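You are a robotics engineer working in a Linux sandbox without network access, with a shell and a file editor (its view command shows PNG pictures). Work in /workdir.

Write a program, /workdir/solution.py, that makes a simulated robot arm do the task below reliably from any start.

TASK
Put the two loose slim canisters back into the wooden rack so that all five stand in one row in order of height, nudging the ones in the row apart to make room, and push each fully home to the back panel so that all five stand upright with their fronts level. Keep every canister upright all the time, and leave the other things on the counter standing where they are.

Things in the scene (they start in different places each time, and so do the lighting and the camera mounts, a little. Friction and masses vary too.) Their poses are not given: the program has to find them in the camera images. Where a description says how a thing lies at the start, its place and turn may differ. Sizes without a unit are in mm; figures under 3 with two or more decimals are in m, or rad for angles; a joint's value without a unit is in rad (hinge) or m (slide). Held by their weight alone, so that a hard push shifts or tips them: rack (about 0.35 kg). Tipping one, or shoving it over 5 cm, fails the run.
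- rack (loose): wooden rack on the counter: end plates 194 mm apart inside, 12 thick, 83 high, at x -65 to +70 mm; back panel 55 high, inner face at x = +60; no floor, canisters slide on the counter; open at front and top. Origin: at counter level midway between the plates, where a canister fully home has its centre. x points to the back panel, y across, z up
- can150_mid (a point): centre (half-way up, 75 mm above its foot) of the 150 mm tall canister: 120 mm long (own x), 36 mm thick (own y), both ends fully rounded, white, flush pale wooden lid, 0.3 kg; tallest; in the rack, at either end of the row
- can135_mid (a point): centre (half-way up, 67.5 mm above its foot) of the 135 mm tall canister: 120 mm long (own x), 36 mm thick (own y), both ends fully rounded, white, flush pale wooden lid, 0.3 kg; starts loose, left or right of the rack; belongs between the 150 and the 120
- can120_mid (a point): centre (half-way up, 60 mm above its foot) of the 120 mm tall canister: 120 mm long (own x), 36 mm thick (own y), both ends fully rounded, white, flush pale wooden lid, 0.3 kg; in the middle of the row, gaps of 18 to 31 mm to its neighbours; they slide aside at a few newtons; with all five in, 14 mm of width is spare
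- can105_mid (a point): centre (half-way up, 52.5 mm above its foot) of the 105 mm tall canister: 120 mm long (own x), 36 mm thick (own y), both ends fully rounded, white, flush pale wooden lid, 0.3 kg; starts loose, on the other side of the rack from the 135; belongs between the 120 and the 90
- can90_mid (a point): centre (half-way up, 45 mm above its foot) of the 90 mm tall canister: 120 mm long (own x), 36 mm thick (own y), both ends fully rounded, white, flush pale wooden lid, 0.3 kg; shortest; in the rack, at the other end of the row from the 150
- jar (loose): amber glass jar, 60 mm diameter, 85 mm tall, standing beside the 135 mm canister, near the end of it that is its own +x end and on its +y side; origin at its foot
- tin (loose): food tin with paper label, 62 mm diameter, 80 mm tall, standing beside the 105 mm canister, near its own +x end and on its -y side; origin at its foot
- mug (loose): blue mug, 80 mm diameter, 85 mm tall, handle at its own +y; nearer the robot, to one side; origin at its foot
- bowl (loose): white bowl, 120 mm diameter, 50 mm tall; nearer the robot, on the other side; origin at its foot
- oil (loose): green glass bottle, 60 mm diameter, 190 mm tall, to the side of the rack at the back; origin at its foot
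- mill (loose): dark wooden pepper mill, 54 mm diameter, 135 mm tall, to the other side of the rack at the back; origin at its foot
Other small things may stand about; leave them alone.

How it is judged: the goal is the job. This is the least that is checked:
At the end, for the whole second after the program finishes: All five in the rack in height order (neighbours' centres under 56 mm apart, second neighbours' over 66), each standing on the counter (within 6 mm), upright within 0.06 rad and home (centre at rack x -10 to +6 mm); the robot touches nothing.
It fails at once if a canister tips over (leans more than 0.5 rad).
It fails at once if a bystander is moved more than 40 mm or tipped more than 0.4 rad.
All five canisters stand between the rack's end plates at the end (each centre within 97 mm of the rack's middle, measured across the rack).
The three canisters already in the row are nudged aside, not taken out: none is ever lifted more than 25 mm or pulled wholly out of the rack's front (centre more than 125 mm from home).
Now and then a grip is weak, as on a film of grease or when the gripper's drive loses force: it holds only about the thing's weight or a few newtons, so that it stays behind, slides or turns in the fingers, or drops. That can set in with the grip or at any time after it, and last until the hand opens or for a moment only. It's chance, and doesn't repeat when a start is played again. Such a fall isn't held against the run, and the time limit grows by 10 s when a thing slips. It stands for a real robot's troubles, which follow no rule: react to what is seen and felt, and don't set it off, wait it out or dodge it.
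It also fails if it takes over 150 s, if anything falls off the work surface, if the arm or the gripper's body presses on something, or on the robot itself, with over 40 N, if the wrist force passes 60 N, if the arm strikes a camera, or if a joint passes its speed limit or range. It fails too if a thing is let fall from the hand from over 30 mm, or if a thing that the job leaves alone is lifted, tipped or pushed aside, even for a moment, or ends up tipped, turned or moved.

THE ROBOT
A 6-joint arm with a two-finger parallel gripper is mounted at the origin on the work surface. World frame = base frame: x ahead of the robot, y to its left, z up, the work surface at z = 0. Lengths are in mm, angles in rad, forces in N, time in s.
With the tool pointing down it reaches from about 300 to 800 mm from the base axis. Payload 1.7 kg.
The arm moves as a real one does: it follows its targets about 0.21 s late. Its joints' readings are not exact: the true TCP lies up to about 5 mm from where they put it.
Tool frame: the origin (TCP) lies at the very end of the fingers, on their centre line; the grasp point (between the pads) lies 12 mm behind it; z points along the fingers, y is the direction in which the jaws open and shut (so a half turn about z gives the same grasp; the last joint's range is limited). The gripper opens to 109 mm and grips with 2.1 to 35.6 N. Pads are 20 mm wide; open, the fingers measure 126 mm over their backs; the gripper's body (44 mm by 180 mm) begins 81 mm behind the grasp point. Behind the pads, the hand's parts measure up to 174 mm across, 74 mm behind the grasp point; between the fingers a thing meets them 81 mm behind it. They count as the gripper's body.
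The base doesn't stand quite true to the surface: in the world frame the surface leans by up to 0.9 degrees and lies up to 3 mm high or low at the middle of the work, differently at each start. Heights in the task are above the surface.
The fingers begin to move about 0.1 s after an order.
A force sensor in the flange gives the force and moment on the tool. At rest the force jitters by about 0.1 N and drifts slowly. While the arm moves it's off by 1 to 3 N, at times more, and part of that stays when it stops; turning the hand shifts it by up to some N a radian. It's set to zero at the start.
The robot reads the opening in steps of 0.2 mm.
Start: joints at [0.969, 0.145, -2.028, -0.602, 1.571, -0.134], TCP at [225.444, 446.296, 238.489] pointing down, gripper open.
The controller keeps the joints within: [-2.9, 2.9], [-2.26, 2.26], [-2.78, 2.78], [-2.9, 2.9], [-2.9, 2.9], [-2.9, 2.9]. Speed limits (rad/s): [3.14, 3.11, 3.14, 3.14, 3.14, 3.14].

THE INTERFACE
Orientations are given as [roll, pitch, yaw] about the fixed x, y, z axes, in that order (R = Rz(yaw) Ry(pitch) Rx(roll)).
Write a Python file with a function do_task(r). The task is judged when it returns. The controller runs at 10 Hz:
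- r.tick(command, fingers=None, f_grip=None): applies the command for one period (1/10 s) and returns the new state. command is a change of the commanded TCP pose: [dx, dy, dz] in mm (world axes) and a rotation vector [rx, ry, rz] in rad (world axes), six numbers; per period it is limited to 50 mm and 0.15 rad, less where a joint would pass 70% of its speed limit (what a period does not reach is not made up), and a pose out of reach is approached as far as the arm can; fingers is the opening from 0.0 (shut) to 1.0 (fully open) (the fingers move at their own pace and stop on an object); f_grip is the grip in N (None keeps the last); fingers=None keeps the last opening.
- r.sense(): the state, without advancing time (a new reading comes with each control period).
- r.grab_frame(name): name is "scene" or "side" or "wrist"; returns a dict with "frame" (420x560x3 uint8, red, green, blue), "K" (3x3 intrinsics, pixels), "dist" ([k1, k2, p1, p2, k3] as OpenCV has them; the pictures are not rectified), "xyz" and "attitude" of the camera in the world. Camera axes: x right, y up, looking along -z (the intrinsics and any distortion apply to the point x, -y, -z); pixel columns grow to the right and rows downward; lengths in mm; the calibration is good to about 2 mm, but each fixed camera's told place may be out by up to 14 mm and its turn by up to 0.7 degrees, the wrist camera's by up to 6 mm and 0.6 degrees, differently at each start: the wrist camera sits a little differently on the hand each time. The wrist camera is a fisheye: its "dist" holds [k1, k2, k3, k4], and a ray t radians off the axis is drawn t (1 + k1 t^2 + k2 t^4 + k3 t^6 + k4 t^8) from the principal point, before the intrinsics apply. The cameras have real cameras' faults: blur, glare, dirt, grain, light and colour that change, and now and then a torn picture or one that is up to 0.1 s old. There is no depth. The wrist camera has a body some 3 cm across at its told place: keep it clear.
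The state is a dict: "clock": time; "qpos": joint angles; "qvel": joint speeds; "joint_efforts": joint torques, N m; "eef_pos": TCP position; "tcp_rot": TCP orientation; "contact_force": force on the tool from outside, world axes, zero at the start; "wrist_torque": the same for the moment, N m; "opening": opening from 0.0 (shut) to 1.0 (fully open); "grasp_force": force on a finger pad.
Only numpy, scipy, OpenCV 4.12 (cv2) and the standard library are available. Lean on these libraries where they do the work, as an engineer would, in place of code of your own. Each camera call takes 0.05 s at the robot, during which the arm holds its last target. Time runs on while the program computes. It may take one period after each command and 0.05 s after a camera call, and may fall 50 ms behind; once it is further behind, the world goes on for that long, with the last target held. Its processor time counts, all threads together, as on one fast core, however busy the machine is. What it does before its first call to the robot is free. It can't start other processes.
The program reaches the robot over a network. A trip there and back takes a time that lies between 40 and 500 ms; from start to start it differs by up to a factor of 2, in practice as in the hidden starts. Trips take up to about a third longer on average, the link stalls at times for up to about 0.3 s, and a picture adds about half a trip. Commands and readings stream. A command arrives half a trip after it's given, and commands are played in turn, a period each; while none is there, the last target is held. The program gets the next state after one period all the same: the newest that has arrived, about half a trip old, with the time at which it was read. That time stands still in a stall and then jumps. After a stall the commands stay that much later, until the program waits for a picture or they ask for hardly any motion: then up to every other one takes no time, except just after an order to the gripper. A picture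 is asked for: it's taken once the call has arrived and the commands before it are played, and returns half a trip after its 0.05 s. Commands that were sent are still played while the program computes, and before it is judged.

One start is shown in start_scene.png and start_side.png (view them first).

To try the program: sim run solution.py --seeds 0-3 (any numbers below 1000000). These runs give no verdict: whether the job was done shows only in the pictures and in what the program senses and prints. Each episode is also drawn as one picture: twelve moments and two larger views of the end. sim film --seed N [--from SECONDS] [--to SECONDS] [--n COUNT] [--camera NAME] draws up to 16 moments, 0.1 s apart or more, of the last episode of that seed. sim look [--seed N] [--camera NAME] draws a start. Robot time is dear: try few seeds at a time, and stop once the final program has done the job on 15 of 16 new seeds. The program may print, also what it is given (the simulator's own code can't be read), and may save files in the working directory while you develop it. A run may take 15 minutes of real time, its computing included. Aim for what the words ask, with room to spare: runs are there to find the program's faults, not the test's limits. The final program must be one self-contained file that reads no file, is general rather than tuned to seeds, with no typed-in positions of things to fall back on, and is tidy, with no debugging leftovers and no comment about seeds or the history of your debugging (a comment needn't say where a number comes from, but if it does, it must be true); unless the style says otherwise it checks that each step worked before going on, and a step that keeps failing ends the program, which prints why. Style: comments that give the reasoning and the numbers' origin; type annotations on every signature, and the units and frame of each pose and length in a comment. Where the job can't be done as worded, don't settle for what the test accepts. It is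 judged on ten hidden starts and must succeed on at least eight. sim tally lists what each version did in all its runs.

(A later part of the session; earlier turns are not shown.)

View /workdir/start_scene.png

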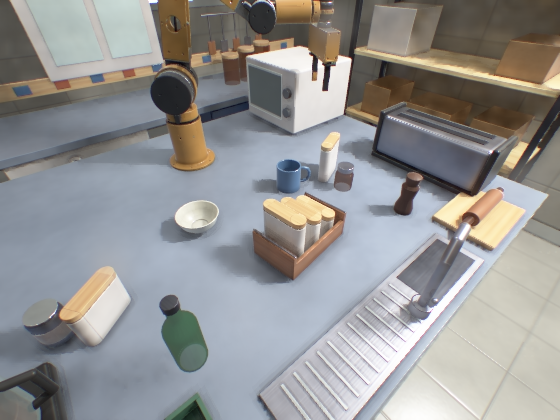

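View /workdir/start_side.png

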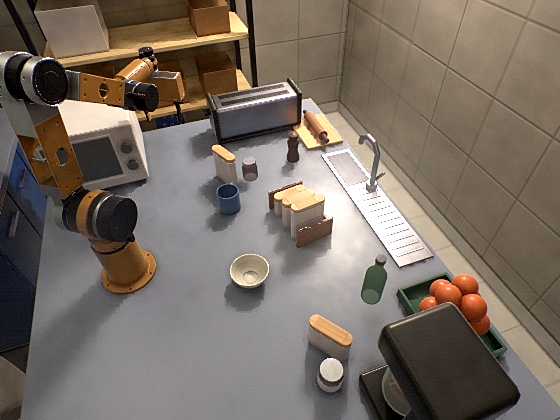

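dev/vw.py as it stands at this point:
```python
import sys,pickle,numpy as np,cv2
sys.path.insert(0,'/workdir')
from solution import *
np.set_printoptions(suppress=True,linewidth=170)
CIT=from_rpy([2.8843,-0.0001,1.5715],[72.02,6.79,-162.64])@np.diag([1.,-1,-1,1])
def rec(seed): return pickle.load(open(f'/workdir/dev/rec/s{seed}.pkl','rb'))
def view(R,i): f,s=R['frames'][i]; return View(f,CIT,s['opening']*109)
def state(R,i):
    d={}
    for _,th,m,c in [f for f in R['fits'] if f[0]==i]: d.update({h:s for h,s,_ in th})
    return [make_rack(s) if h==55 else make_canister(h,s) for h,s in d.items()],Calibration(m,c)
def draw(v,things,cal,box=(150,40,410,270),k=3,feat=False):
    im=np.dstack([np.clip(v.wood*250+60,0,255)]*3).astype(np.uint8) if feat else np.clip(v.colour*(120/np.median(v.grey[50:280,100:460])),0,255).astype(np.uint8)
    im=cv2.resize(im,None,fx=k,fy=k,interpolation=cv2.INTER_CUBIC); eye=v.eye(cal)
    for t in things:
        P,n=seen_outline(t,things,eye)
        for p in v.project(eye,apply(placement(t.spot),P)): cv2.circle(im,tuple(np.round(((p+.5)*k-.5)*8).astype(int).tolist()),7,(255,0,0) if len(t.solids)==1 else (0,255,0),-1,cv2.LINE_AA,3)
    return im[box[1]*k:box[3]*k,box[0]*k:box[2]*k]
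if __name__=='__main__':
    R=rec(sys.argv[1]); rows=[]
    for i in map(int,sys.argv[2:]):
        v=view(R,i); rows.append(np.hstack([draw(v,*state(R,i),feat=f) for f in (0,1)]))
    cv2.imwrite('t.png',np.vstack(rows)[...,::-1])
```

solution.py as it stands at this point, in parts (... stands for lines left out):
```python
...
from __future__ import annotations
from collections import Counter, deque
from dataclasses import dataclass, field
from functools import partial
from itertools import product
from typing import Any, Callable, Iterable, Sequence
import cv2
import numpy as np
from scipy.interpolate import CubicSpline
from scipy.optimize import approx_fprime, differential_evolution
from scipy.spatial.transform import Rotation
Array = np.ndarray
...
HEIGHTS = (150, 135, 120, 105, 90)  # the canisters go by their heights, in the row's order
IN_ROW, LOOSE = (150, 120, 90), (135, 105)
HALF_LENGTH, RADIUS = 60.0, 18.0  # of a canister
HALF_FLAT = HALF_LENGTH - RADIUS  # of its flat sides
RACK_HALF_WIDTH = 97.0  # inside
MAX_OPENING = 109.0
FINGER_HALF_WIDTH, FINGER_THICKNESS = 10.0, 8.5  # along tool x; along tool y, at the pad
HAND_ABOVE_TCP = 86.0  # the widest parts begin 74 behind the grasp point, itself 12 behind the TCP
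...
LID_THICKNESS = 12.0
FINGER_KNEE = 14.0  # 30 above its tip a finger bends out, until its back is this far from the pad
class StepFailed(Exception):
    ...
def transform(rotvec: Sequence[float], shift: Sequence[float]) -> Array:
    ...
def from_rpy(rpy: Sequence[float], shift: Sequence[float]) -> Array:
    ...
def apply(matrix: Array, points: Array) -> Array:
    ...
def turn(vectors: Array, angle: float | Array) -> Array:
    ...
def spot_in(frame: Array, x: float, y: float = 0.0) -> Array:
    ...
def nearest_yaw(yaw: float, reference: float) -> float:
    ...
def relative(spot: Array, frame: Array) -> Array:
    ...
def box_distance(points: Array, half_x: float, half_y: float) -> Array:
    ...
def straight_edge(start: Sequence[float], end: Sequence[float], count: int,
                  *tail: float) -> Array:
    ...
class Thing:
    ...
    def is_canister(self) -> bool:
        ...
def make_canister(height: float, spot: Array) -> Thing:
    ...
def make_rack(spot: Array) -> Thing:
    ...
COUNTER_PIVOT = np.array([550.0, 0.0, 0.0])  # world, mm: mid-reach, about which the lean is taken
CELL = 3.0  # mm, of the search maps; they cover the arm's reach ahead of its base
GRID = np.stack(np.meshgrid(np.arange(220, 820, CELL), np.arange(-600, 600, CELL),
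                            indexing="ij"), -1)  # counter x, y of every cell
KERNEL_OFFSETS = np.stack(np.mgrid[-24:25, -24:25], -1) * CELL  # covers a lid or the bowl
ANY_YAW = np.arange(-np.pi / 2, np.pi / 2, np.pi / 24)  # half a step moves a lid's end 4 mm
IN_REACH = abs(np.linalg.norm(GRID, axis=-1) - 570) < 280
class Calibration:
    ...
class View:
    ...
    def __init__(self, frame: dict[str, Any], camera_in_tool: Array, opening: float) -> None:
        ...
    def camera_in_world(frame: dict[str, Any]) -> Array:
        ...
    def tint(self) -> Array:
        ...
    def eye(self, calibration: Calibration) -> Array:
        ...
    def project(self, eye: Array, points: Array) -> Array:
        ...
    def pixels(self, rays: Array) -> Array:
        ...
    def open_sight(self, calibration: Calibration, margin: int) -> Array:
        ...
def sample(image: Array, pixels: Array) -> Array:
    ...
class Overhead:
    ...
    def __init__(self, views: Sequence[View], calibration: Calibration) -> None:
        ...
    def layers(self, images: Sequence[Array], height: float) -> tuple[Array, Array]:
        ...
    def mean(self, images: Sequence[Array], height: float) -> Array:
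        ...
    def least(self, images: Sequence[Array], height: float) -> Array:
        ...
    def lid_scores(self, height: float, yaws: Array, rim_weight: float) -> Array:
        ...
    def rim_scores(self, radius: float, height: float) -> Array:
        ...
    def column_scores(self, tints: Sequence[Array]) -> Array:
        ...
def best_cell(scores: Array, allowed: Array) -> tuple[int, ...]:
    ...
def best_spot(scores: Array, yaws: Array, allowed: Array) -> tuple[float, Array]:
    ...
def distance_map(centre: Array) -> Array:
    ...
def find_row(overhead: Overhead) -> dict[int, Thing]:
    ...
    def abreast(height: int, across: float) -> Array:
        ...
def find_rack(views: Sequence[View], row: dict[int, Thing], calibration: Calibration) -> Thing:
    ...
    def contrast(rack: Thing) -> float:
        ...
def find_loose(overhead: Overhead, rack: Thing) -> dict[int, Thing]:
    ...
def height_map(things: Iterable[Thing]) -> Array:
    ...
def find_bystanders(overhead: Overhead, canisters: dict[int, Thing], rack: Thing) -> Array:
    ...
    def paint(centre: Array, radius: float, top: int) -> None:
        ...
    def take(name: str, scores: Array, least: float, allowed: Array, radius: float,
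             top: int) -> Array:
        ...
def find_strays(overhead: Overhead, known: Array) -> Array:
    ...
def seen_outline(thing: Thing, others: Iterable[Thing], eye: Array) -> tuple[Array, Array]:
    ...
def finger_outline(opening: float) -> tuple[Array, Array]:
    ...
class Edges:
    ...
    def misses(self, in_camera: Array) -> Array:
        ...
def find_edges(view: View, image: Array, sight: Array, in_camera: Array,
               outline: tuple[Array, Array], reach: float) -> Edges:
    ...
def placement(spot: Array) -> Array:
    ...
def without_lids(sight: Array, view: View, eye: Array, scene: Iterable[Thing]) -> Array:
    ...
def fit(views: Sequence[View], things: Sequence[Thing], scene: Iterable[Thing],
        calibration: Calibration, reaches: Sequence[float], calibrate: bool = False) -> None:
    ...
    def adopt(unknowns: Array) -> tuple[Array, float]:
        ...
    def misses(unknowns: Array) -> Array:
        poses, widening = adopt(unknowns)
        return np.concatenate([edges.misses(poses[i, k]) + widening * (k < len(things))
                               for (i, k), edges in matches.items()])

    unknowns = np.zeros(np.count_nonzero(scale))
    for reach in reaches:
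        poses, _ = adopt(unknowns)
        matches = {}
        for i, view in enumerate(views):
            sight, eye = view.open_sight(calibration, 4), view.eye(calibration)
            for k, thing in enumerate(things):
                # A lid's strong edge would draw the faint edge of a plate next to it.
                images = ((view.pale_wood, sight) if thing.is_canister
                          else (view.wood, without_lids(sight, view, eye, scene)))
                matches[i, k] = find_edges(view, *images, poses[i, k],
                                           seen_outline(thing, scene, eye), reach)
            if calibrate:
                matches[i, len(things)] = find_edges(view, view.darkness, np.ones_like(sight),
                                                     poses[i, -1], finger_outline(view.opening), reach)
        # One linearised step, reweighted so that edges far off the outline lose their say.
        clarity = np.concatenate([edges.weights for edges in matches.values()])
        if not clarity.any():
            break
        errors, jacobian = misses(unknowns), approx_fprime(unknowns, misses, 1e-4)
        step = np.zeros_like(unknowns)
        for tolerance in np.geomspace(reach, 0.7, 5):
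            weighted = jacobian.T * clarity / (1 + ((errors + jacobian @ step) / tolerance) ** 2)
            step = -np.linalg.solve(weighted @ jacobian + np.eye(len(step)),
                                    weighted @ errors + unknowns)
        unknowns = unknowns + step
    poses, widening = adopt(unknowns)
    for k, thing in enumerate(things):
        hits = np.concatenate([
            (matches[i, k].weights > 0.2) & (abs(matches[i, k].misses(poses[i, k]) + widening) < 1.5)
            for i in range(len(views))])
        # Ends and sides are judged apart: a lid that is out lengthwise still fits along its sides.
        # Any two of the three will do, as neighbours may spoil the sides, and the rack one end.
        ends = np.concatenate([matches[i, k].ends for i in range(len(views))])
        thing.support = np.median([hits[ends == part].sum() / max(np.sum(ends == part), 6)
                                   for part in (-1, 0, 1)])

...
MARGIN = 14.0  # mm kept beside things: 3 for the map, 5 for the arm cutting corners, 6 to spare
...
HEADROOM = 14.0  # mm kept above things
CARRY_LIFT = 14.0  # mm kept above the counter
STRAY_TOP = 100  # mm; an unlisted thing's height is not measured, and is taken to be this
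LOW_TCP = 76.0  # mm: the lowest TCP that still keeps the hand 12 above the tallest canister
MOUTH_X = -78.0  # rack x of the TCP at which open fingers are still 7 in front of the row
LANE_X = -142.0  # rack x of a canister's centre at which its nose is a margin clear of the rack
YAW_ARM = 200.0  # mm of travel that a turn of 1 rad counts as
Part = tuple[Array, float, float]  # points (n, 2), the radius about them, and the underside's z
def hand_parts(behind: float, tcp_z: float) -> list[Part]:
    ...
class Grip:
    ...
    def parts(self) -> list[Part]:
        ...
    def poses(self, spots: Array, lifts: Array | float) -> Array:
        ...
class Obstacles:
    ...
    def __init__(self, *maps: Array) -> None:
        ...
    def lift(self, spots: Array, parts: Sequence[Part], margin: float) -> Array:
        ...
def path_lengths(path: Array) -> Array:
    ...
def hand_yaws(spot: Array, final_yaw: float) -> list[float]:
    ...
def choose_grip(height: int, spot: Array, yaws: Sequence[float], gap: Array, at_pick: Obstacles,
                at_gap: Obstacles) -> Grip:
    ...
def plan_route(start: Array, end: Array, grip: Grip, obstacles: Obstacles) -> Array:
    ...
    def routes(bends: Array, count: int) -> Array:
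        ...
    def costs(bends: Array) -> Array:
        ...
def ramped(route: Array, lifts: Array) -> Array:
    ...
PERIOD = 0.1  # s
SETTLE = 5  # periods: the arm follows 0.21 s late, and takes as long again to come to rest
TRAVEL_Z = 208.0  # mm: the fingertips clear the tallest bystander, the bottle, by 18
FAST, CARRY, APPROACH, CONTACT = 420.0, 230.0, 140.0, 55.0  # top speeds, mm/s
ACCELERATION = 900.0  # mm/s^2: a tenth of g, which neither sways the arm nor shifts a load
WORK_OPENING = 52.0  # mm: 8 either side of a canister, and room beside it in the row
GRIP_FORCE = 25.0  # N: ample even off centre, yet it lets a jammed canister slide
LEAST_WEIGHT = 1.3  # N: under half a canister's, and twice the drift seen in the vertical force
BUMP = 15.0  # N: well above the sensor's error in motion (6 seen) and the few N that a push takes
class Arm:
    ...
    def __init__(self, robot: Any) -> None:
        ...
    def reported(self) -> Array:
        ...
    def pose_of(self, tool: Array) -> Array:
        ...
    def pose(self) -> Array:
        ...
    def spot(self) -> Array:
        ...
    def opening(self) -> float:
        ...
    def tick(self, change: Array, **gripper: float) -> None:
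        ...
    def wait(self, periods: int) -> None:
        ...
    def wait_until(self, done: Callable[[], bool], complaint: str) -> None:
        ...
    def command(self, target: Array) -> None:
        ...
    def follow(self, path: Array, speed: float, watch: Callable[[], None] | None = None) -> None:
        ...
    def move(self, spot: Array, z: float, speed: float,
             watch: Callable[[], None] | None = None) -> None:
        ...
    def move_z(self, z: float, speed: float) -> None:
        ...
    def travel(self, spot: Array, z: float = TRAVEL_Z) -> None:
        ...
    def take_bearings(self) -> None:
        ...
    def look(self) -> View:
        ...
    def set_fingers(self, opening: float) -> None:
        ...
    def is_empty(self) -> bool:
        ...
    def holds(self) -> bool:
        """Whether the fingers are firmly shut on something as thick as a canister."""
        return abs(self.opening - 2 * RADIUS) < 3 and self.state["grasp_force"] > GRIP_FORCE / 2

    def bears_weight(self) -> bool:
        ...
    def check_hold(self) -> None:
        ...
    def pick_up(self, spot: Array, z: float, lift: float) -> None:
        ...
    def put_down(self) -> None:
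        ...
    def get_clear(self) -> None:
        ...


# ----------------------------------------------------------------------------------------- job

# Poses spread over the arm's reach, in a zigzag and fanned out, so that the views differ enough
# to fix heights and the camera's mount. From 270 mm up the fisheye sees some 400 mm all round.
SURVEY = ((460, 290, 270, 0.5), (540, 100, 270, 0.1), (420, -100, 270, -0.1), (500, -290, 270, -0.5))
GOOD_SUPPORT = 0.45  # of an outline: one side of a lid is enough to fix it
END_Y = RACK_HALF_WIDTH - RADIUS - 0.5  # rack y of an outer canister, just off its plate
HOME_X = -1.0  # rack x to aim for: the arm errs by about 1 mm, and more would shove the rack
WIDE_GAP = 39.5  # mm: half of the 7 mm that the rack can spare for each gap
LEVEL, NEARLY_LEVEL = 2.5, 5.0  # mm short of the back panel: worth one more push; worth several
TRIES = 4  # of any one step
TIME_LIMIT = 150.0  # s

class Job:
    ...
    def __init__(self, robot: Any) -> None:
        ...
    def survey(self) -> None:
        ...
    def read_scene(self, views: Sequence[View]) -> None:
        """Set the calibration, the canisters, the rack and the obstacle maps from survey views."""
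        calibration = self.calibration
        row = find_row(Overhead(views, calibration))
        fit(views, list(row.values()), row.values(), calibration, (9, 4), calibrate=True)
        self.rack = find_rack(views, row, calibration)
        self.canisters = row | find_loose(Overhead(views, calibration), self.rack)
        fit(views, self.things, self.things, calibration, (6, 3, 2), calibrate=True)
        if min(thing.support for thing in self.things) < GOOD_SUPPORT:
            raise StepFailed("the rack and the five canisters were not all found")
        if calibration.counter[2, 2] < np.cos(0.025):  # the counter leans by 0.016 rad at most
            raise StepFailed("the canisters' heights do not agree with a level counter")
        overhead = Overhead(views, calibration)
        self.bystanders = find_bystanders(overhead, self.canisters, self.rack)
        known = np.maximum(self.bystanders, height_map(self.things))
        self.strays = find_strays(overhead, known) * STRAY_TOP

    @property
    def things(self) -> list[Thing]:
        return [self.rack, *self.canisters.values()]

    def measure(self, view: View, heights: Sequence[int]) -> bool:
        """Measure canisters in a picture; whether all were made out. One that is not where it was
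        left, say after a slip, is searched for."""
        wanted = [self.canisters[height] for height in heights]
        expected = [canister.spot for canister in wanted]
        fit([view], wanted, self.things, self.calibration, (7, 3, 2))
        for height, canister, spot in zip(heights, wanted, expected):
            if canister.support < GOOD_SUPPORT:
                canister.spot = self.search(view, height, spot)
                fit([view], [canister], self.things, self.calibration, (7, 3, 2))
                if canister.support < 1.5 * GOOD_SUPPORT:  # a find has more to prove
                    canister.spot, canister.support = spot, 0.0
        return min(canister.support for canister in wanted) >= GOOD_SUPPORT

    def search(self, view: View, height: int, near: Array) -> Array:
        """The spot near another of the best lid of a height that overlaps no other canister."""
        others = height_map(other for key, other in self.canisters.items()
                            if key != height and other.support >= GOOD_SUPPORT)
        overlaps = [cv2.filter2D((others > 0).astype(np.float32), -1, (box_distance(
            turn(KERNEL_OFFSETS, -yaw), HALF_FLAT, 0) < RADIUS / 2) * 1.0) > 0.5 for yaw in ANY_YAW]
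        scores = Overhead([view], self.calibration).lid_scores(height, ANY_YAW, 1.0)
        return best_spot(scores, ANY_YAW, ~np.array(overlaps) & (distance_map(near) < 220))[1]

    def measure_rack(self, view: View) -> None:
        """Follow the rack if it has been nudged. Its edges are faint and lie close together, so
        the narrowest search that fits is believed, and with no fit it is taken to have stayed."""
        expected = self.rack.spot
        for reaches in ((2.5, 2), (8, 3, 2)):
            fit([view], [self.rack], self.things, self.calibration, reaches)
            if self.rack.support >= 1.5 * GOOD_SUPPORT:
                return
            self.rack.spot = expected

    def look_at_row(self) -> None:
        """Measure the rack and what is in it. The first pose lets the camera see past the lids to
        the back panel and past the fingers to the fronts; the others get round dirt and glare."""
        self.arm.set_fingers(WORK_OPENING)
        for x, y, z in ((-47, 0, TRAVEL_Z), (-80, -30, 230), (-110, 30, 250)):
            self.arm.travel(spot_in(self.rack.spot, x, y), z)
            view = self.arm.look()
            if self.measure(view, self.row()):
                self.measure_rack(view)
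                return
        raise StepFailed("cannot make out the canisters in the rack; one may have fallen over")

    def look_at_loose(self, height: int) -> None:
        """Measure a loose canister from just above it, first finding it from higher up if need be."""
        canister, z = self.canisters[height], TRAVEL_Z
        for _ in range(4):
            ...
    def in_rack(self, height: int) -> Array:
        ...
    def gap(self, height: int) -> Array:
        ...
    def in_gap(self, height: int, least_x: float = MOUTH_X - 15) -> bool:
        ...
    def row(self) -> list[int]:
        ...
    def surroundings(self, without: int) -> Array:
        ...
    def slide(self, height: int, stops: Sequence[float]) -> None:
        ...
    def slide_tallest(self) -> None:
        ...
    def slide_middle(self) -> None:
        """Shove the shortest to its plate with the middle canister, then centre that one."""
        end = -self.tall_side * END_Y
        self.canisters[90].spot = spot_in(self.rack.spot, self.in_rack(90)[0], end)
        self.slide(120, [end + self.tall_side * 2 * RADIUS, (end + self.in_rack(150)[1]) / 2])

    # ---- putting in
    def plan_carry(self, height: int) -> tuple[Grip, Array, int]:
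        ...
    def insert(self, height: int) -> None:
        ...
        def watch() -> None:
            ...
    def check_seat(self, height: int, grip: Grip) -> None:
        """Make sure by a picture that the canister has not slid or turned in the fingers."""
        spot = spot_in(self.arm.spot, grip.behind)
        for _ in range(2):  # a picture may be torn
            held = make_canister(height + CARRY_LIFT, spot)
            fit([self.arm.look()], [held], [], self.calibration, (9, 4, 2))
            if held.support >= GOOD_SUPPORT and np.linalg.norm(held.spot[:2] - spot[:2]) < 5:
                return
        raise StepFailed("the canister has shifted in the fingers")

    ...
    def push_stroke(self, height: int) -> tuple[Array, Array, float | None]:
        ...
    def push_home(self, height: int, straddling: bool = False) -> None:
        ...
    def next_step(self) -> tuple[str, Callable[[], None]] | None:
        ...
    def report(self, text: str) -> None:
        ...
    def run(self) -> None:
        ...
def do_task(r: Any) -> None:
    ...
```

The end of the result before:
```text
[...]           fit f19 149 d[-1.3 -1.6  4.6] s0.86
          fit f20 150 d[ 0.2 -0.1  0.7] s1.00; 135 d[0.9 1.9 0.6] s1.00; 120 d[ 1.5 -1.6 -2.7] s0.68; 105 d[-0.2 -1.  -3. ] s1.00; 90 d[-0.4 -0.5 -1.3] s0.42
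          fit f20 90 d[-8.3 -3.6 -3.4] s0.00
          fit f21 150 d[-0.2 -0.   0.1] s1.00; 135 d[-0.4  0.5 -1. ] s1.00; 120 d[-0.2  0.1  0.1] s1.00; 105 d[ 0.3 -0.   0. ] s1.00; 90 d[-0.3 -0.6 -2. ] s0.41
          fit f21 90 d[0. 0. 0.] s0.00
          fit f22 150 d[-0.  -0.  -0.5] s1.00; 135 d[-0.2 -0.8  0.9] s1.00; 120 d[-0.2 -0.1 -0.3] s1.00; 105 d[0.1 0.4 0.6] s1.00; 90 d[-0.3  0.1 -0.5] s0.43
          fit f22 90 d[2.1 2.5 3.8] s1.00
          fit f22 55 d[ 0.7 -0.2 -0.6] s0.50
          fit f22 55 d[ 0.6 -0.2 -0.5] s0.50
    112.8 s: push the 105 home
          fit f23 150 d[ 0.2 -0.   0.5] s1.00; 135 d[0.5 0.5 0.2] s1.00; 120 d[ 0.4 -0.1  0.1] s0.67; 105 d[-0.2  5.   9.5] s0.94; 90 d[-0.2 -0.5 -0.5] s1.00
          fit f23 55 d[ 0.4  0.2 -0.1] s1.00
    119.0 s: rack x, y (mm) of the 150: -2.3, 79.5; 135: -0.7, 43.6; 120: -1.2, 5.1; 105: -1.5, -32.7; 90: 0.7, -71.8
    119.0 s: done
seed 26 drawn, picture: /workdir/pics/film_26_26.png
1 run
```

```bash
cd /workdir/dev; python3 vw.py 33 7; cp t.png t1.png; python3 vw.py 26 8; python3 -c "
import cv2,numpy as np; cv2.imwrite('t.png',np.vstack([cv2.imread('t1.png'),cv2.imread('t.png')]))"
```

View /workdir/dev/t.png

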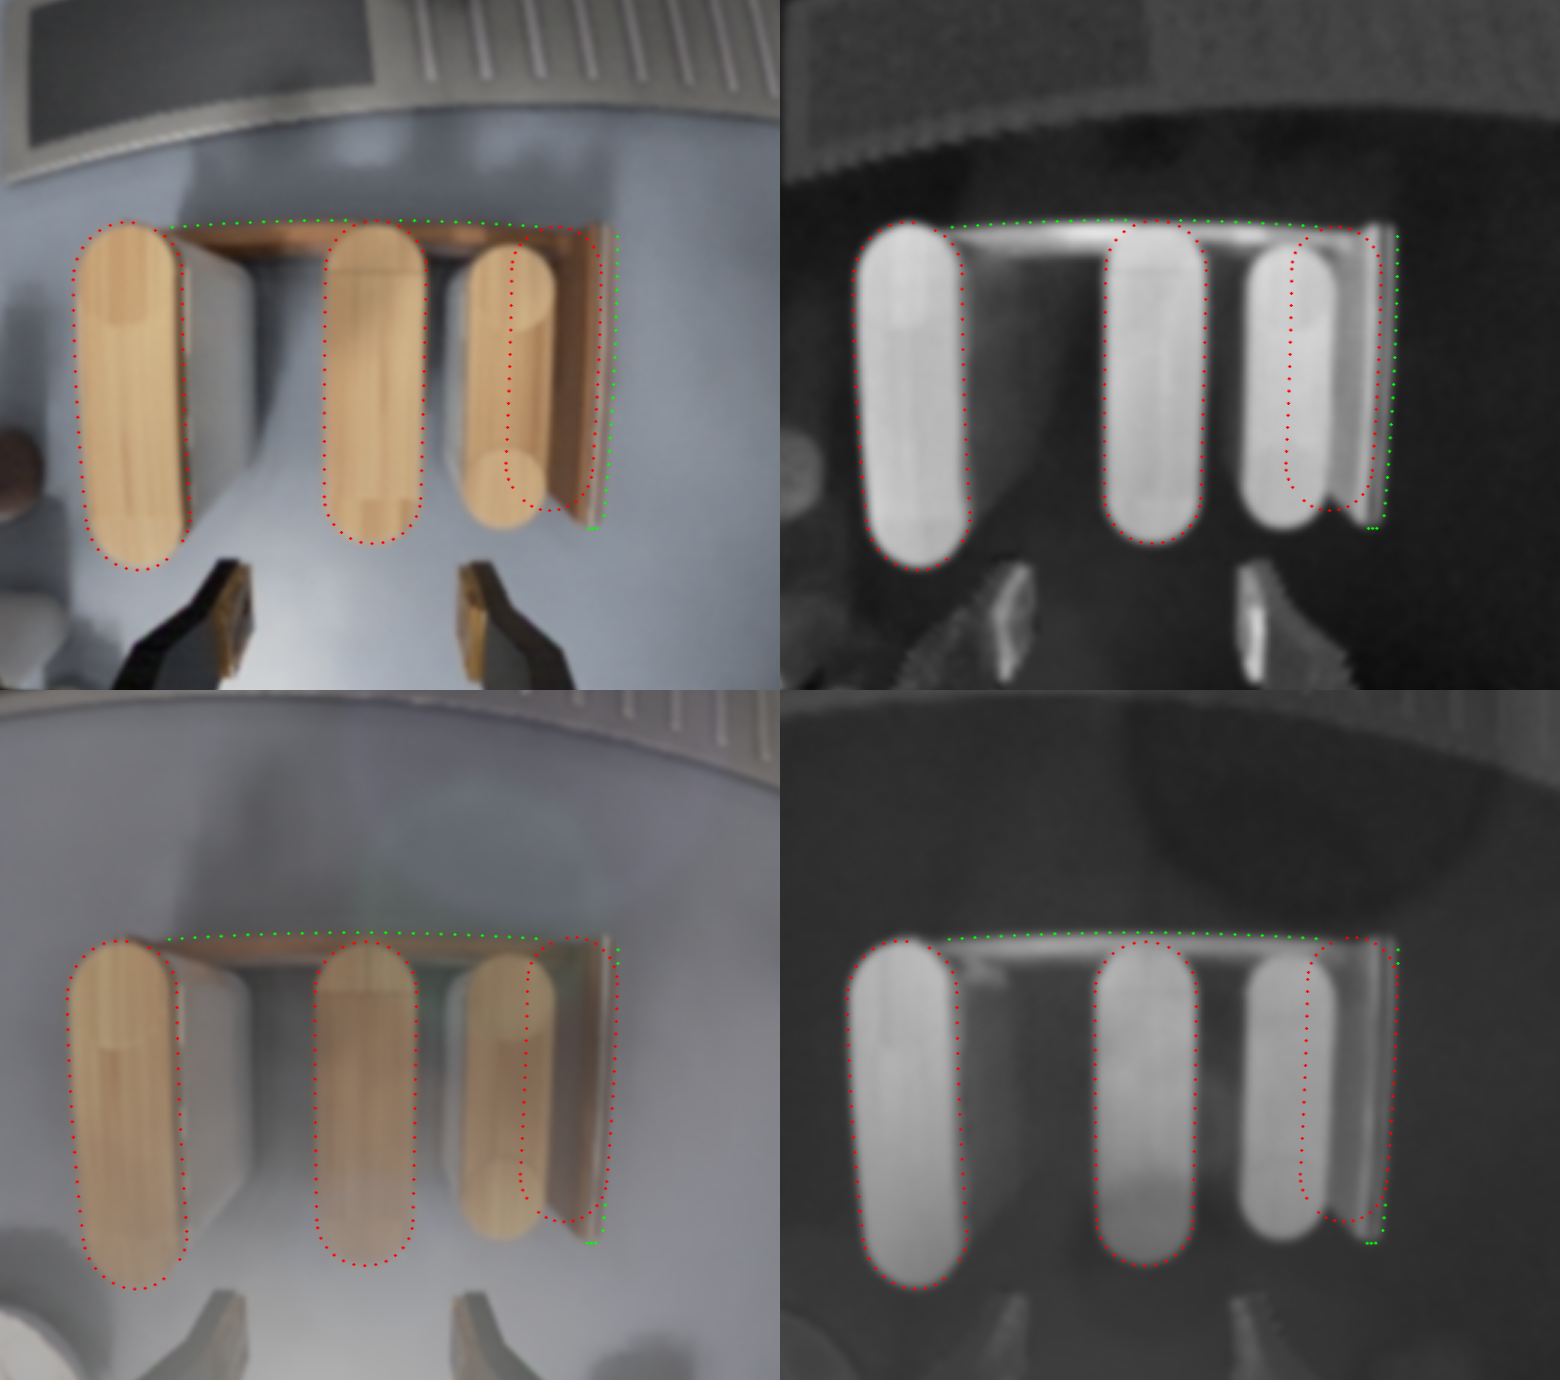

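```bash
cd /workdir; python3 - <<'E'
s=open('solution.py').read()
def rep(a,b,n=1):
    global s
    assert s.count(a)==n,(s.count(a),a)
    s=s.replace(a,b)
rep('''        # Ends and sides are judged apart: a lid that is out lengthwise still fits along its sides.
        # Any two of the three will do, as neighbours may spoil the sides, and the rack one end.
''','''        # Each end counts as much as both sides: a lid that is out lengthwise still fits along those.
''')
rep('''        thing.support = np.median([hits[ends == part].sum() / max(np.sum(ends == part), 6)
                                   for part in (-1, 0, 1)])
''','''        parts = (-1, 0, 1) if thing.is_canister else (0, 1)  # the plates' fronts are too small
        thing.support = np.mean([hits[ends == part].sum() / max(np.sum(ends == part), 6)
                                 for part in parts])
''')
rep("GOOD_SUPPORT = 0.45  # of an outline: one side of a lid is enough to fix it\n",
"""# Shares of an outline found. A true fit may lose a lid's back end against the rack and its sides
# against its neighbours; a false one can find both sides and an end, so only more is proof.
FAIR_SUPPORT, SURE_SUPPORT = 0.5, 0.8
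""")
rep("if min(thing.support for thing in self.things) < GOOD_SUPPORT:","if min(thing.support for thing in self.things) < FAIR_SUPPORT:")
a=s.index('    def measure(self'); b=s.index('    def measure_rack')
s=s[:a]+'''    def measure(self, view: View, heights: Sequence[int]) -> bool:
        """Measure canisters in a picture; whether all were made out. One that may not be where it
        was left, say after a slip, is also searched for, and the better fit is kept."""
        wanted = [self.canisters[height] for height in heights]
        expected = {height: self.canisters[height].spot for height in heights}

        def refit(canisters: Sequence[Thing], reaches: Sequence[float]) -> None:
            fit([view], canisters, self.things, self.calibration, reaches)
            for canister in canisters:
                x, y, _ = relative(canister.spot, self.rack.spot)
                if abs(y) < RACK_HALF_WIDTH and 5 < x < 70:  # it cannot be in the back panel
                    canister.support = 0.0

        refit(wanted, (7, 3, 2))
        for height in sorted(heights, key=lambda h: self.canisters[h].support):
            canister = self.canisters[height]
            if canister.support < SURE_SUPPORT:
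                first = canister.spot, canister.support
                canister.spot = self.search(view, height, expected[height])
                refit([canister], (4, 2))
                if canister.support < first[1]:
                    canister.spot, canister.support = first
                if canister.support < FAIR_SUPPORT:
                    canister.spot = expected[height]
        return min(canister.support for canister in wanted) >= FAIR_SUPPORT

    def search(self, view: View, height: int, near: Array) -> Array:
        """The spot of the best lid of a height that is near another spot (in the rack, for one of
        the first three) and overlaps no other canister."""
        others = height_map(other for key, other in self.canisters.items()
                            if key != height and other.support >= FAIR_SUPPORT)
        if height in IN_ROW:
            yaws = self.rack.spot[2] + np.linspace(-0.3, 0.3, 9)
            region = box_distance(turn(GRID - spot_in(self.rack.spot, -20)[:2], -self.rack.spot[2]),
                                  24, END_Y + 3) == 0
        else:
            yaws, region = ANY_YAW, distance_map(near) < 220
        overlaps = [cv2.filter2D((others > 0) * 1.0, -1, 1.0 * (box_distance(
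            turn(KERNEL_OFFSETS, -yaw), HALF_FLAT, 0) < RADIUS / 2)) > 0.5 for yaw in yaws]
        scores = Overhead([view], self.calibration).lid_scores(height, yaws, 1.0)
        # Larger wooden things, which this rim weight lets through, lie beyond the arm's work.
        return best_spot(scores, yaws, ~np.array(overlaps) & region & (GRID[..., 0] < 750))[1]

'''+s[b:]
rep("if self.rack.support >= 1.5 * GOOD_SUPPORT:","if self.rack.support >= SURE_SUPPORT:")
rep("if held.support >= GOOD_SUPPORT and","# Its back end is hidden by the hand.\n            if held.support >= FAIR_SUPPORT * 2 / 3 and")
rep('''        self.canisters[90].spot = spot_in(self.rack.spot, self.in_rack(90)[0], end)
        self.slide(120, [end + self.tall_side * 2 * RADIUS, (end + self.in_rack(150)[1]) / 2])
''','''        self.slide(120, [end + self.tall_side * 2 * RADIUS, (end + self.in_rack(150)[1]) / 2])
        self.canisters[90].spot = spot_in(self.rack.spot, self.in_rack(90)[0], end)
''')
rep("abs(self.opening - 2 * RADIUS) < 3 and","abs(self.opening - 2 * RADIUS) < 1.5 and")
rep(" & region & (GRID[..., 0] < 750))[1]"," & region)[1]")
rep("        # Larger wooden things, which this rim weight lets through, lie beyond the arm's work.\n","")
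rep("        scores = Overhead([view], self.calibration).lid_scores(height, yaws, 1.0)\n","        rim_weight = 1.0 if height in self.row() else 2.0  # in the row, its rim is partly wood\n        scores = Overhead([view], self.calibration).lid_scores(height, yaws, rim_weight)\n")
rep('''            yaws, region = ANY_YAW, distance_map(near) < 220
''','''            behind_rack = turn(GRID - self.rack.spot[:2], -self.rack.spot[2])[..., 0] > 4
            yaws, region = ANY_YAW, (distance_map(near) < 220) & IN_REACH
            region &= ~(behind_rack & (distance_map(self.rack.spot) < 150))
''') if False else None
open('solution.py','w').write(s)
E
cd dev; cat > tm.py <<'E'
from vw import *
import solution,glob
rng=np.random.default_rng(0); bad=0;n=0;fail=0
for seed in sys.argv[1:]:
    R=rec(seed); allsp={h:s for h,s,_ in [f for f in R['fits'] if len(f[1])==6][0][1]}
    for i in range(5,len(R['frames'])):
        th,cal=state(R,i); d={int(t.solids[0][5]):t for t in th}
        if len(th)<4: continue
        v=view(R,i); j=Job.__new__(Job); j.calibration=cal; j.rack=d[55]; hs=[h for h in HEIGHTS if h in d]
        def reset(sp):
            j.canisters={h:make_canister(h,sp.get(h,allsp[h]).copy()) for h in HEIGHTS}
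            for c in j.canisters.values(): c.support=1.0
        reset({h:d[h].spot for h in hs}); ok=j.measure(v,hs); truth={h:j.canisters[h].spot for h in hs}
        print(seed,i,ok,[round(float(j.canisters[h].support),2) for h in hs],[j.in_rack(h)[:2].round(1).tolist() for h in hs])
        for k in range(3):
            h=rng.choice(hs); sp=dict(truth); e=(rng.uniform(-3,20),rng.uniform(-20,20) if len(hs)==3 else rng.uniform(-4,4)); sp[h]=spot_in(sp[h],*e); reset(sp)
            ok=j.measure(v,hs); err=max(np.linalg.norm(j.canisters[g].spot[:2]-truth[g][:2]) for g in hs); n+=1
            if not ok: fail+=1; print('    not made out',h,np.round(e))
            elif err>1.5: bad+=1; print('    WRONG',h,np.round(e),round(err,1),[round(float(j.canisters[h].support),2) for h in hs])
print(n,'trials',fail,'not made out',bad,'wrong')
E
python3 tm.py 33 26 11 16 21 3
```

```text
33 5 True [0.82, 0.86, 1.0] [[-0.7, 60.0], [-2.0, 0.5], [-3.1, -60.6]]
33 6 True [1.0, 0.86, 1.0] [[-1.9, 79.1], [-2.3, 1.0], [-3.8, -60.1]]
33 7 True [1.0, 0.9, 1.0] [[-1.7, 78.8], [-0.7, -4.6], [-3.6, -60.3]]
33 8 True [1.0, 0.9, 1.0] [[-1.8, 78.8], [-0.3, 0.1], [-3.6, -78.5]]
33 10 True [1.0, 0.86, 1.0] [[-1.8, 78.9], [-0.6, 0.0], [-3.6, -78.5]]
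33 13 True [1.0, 0.86, 0.86, 1.0] [[-1.8, 78.9], [-0.4, 0.5], [-0.2, -37.8], [-3.6, -78.6]]
33 16 True [1.0, 0.84, 1.0, 0.86, 1.0] [[-1.8, 78.9], [66.1, 235.1], [-0.5, 0.6], [-0.3, -37.7], [-3.7, -78.5]]
33 17 True [1.0, 0.84, 0.95, 0.95, 0.9] [[-1.5, 78.7], [66.6, 234.9], [-0.2, 0.4], [0.0, -37.8], [-0.6, -78.5]]
26 5 True [0.89, 0.81, 1.0] [[-0.8, 61.0], [-1.2, -2.0], [-0.7, -60.1]]
26 6 True [0.89, 0.81, 1.0] [[-0.2, 59.7], [-1.4, -2.1], [-0.8, -60.2]]
26 7 True [1.0, 0.86, 1.0] [[-1.4, 79.5], [-1.7, -2.3], [-1.2, -60.5]]
26 8 True [1.0, 0.86, 0.95] [[-1.4, 79.5], [-1.7, -2.0], [-1.2, -60.4]]
Traceback (most recent call last):
  File "/workdir/dev/tm.py", line 9, in <module>
    v=view(R,i); j=Job.__new__(Job); j.calibration=cal; j.rack=d[55]; hs=[h for h in HEIGHTS if h in d]
                                                               ~^^^^
KeyError: 55
```

```bash
cd /workdir; python3 - <<'E'
s=open('solution.py').read()
def rep(a,b,n=1):
    global s
    assert s.count(a)==n,(s.count(a),a)
    s=s.replace(a,b)
a=s.index('    def search(self'); b=s.index('    def measure_rack')
s=s[:a]+'''    def search(self, view: View, height: int, near: Array, in_row: bool) -> Array:
        """The spot of the best lid of a height that overlaps no other canister: in the rack and
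        its lane if `in_row`, else within a carry's stopping distance of the spot `near`."""
        if in_row:
            x, y = np.moveaxis(turn(GRID - self.rack.spot[:2], -self.rack.spot[2]), 2, 0)
            region = (x > (-40 if height in IN_ROW else LANE_X)) & (x < 4) & (abs(y) < END_Y + 3)
            yaws = self.rack.spot[2] + np.linspace(-0.3, 0.3, 9)
        else:
            region, yaws = (distance_map(near) < 200) & (distance_map(np.zeros(2)) < 790), ANY_YAW
        others = height_map(other for key, other in self.canisters.items()
                            if key != height and other.support >= FAIR_SUPPORT)
        overlaps = [cv2.filter2D((others > 0) * 1.0, -1, 1.0 * (box_distance(
            turn(KERNEL_OFFSETS, -yaw), HALF_FLAT, 0) < RADIUS / 2)) > 0.5 for yaw in yaws]
        scores = Overhead([view], self.calibration).lid_scores(height, yaws, 1.0 if in_row else 2.0)
        return best_spot(scores, yaws, region & ~np.array(overlaps))[1]

'''+s[b:]
rep('''        expected = {height: self.canisters[height].spot for height in heights}
''','''        expected = {height: self.canisters[height].spot for height in heights}
        row = self.row()
''')
rep('''                canister.spot = self.search(view, height, expected[height])
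                refit([canister], (4, 2))
                if canister.support < first[1]:
''','''                canister.spot = self.search(view, height, expected[height], height in row)
                refit([canister], (4, 2))
                if canister.support < first[1] + 0.1:  # a find has to be clearly better
''')
open('solution.py','w').write(s)
E
cd dev; sed -i 's/if len(th)<4: continue/if 55 not in d: continue/' tm.py; python3 tm.py 33 26 11 16 21 3 | cut -c1-150
```

```text
33 5 True [0.82, 0.86, 1.0] [[-0.7, 60.0], [-2.0, 0.5], [-3.1, -60.6]]
33 6 True [1.0, 0.76, 1.0] [[-1.9, 79.1], [-2.9, 1.0], [-3.8, -60.1]]
33 7 True [1.0, 0.9, 1.0] [[-1.7, 78.8], [-0.7, -4.6], [-3.6, -60.3]]
33 8 True [1.0, 0.9, 1.0] [[-1.8, 78.8], [-0.3, 0.1], [-3.6, -78.5]]
33 10 True [1.0, 0.86, 1.0] [[-1.8, 78.9], [-0.6, 0.0], [-3.6, -78.5]]
33 13 True [1.0, 0.86, 0.86, 1.0] [[-1.8, 78.9], [-0.4, 0.5], [-0.2, -37.8], [-3.6, -78.6]]
33 16 True [1.0, 0.78, 1.0, 0.86, 1.0] [[-1.8, 78.9], [-0.5, 41.5], [-0.5, 0.6], [-0.3, -37.7], [-3.7, -78.5]]
33 17 True [1.0, 0.78, 0.95, 0.95, 0.9] [[-1.5, 78.7], [-0.2, 41.5], [-0.2, 0.4], [0.0, -37.8], [-0.6, -78.5]]
26 5 True [0.89, 0.81, 1.0] [[-0.8, 61.0], [-1.2, -2.0], [-0.7, -60.1]]
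26 6 True [0.89, 0.81, 1.0] [[-0.2, 59.7], [-1.4, -2.1], [-0.8, -60.2]]
26 7 True [1.0, 0.86, 1.0] [[-1.4, 79.5], [-1.7, -2.3], [-1.2, -60.5]]
26 8 True [1.0, 0.86, 0.95] [[-1.4, 79.5], [-1.7, -2.0], [-1.2, -60.4]]
26 13 True [1.0, 1.0, 0.85, 1.0] [[-1.5, 79.7], [-2.1, 6.6], [-3.7, -32.1], [1.4, -70.4]]
26 17 True [1.0, 1.0, 0.96, 1.0] [[-1.9, 79.9], [-2.4, 6.7], [-3.9, -32.1], [1.1, -70.3]]
    WRONG 90 [17.  3.] 1.6 [1.0, 1.0, 0.96, 0.81]
26 22 True [1.0, 1.0, 0.93, 0.95, 1.0] [[-3.0, 79.9], [-1.7, 43.5], [-1.9, 5.5], [-4.3, -32.8], [0.7, -71.2]]
26 23 True [1.0, 0.89, 0.74, 0.95, 1.0] [[-2.3, 79.5], [-0.7, 43.7], [-1.2, 5.0], [-1.5, -32.7], [0.6, -71.8]]
    WRONG 120 [16. -3.] 2.9 [1.0, 0.89, 0.67, 0.93, 1.0]
11 5 True [0.83, 0.86, 0.71] [[-1.9, 62.7], [0.8, 0.8], [-1.7, -61.5]]
11 6 True [0.95, 0.86, 0.76] [[-0.7, 78.7], [0.4, 1.1], [-1.9, -61.1]]
11 7 True [1.0, 0.81, 0.84] [[-0.8, 78.6], [-1.0, 0.3], [-3.2, -78.5]]
11 10 True [1.0, 0.94, 0.71, 0.9] [[-1.0, 79.1], [-0.4, 39.8], [-1.4, 0.2], [-2.7, -78.5]]
11 13 True [1.0, 0.82, 0.77, 0.8, 0.95] [[-0.7, 78.9], [-0.4, 39.8], [-1.3, 0.2], [-0.7, -40.6], [-2.6, -78.8]]
11 14 True [1.0, 0.88, 0.84, 0.8, 1.0] [[-1.0, 79.0], [-0.5, 39.9], [-1.4, 0.3], [-0.8, -40.5], [-1.5, -78.4]]
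16 5 True [0.83, 0.76, 0.81] [[-0.4, 57.5], [-2.2, 1.9], [-2.3, -59.0]]
16 6 True [0.95, 0.76, 0.86] [[-1.4, 79.7], [-3.2, 2.9], [-3.3, -58.3]]
16 7 True [1.0, 0.75, 1.0] [[-1.6, 80.0], [-0.9, 0.6], [-3.3, -78.2]]
16 10 True [1.0, 0.81, 0.68, 1.0] [[-1.6, 79.8], [-1.0, 0.7], [-0.8, -37.3], [-3.5, -78.6]]
16 13 True [1.0, 1.0, 0.88, 0.63, 1.0] [[-1.5, 79.9], [0.1, 39.1], [-0.2, -0.5], [-0.8, -37.3], [-3.6, -78.6]]
    WRONG 120 [20.  1.] 2.1 [1.0, 1.0, 0.88, 0.78, 1.0]
16 14 True [1.0, 0.94, 0.88, 0.67, 0.9] [[-1.3, 79.8], [0.2, 39.0], [-0.1, -0.7], [-0.9, -37.6], [-1.2, -78.5]]
    WRONG 90 [19. -3.] 2.1 [1.0, 0.94, 0.83, 0.79, 0.95]
21 5 True [0.89, 0.81, 0.95] [[-0.4, -61.1], [0.0, 1.1], [-1.4, 63.1]]
21 6 True [0.95, 0.81, 1.0] [[-2.1, -79.2], [-0.8, 0.4], [-2.3, 62.3]]
21 7 True [0.95, 0.81, 0.99] [[-1.8, -78.8], [-0.6, -0.3], [-2.4, 78.3]]
21 10 True [0.95, 0.66, 0.81, 0.99] [[-2.0, -79.1], [-0.3, -38.0], [-0.9, 0.0], [-2.5, 78.2]]
21 13 True [0.95, 0.71, 0.81, 0.93, 1.0] [[-2.1, -79.2], [-0.3, -38.1], [-1.1, -0.2], [1.2, 40.8], [-2.6, 78.0]]
21 14 True [0.95, 0.71, 0.81, 0.81, 0.86] [[-2.0, -79.1], [-0.3, -38.0], [-1.3, -0.3], [0.2, 40.2], [-0.1, 77.9]]
3 5 True [0.89, 1.0, 1.0] [[-1.9, -59.6], [-0.8, -2.3], [-2.9, 59.8]]
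3 6 True [1.0, 0.95, 1.0] [[-1.8, -79.8], [-1.8, -3.4], [-3.9, 58.7]]
3 7 True [1.0, 1.0, 1.0] [[-2.0, -79.6], [-0.3, -0.9], [-3.8, 78.4]]
3 10 True [1.0, 1.0, 0.77, 1.0] [[-2.0, -79.7], [-0.4, -1.1], [-0.4, 37.7], [-3.9, 78.3]]
3 13 True [1.0, 0.78, 0.9, 0.82, 1.0] [[-2.3, -80.0], [-1.0, -41.2], [-0.6, -1.1], [-0.8, 37.9], [-3.9, 78.6]]
3 14 True [1.0, 0.73, 0.9, 0.81, 1.0] [[-2.4, -80.1], [-1.1, -41.3], [-0.6, -1.1], [-0.8, 37.7], [-1.0, 78.3]]
120 trials 0 not made out 4 wrong
```

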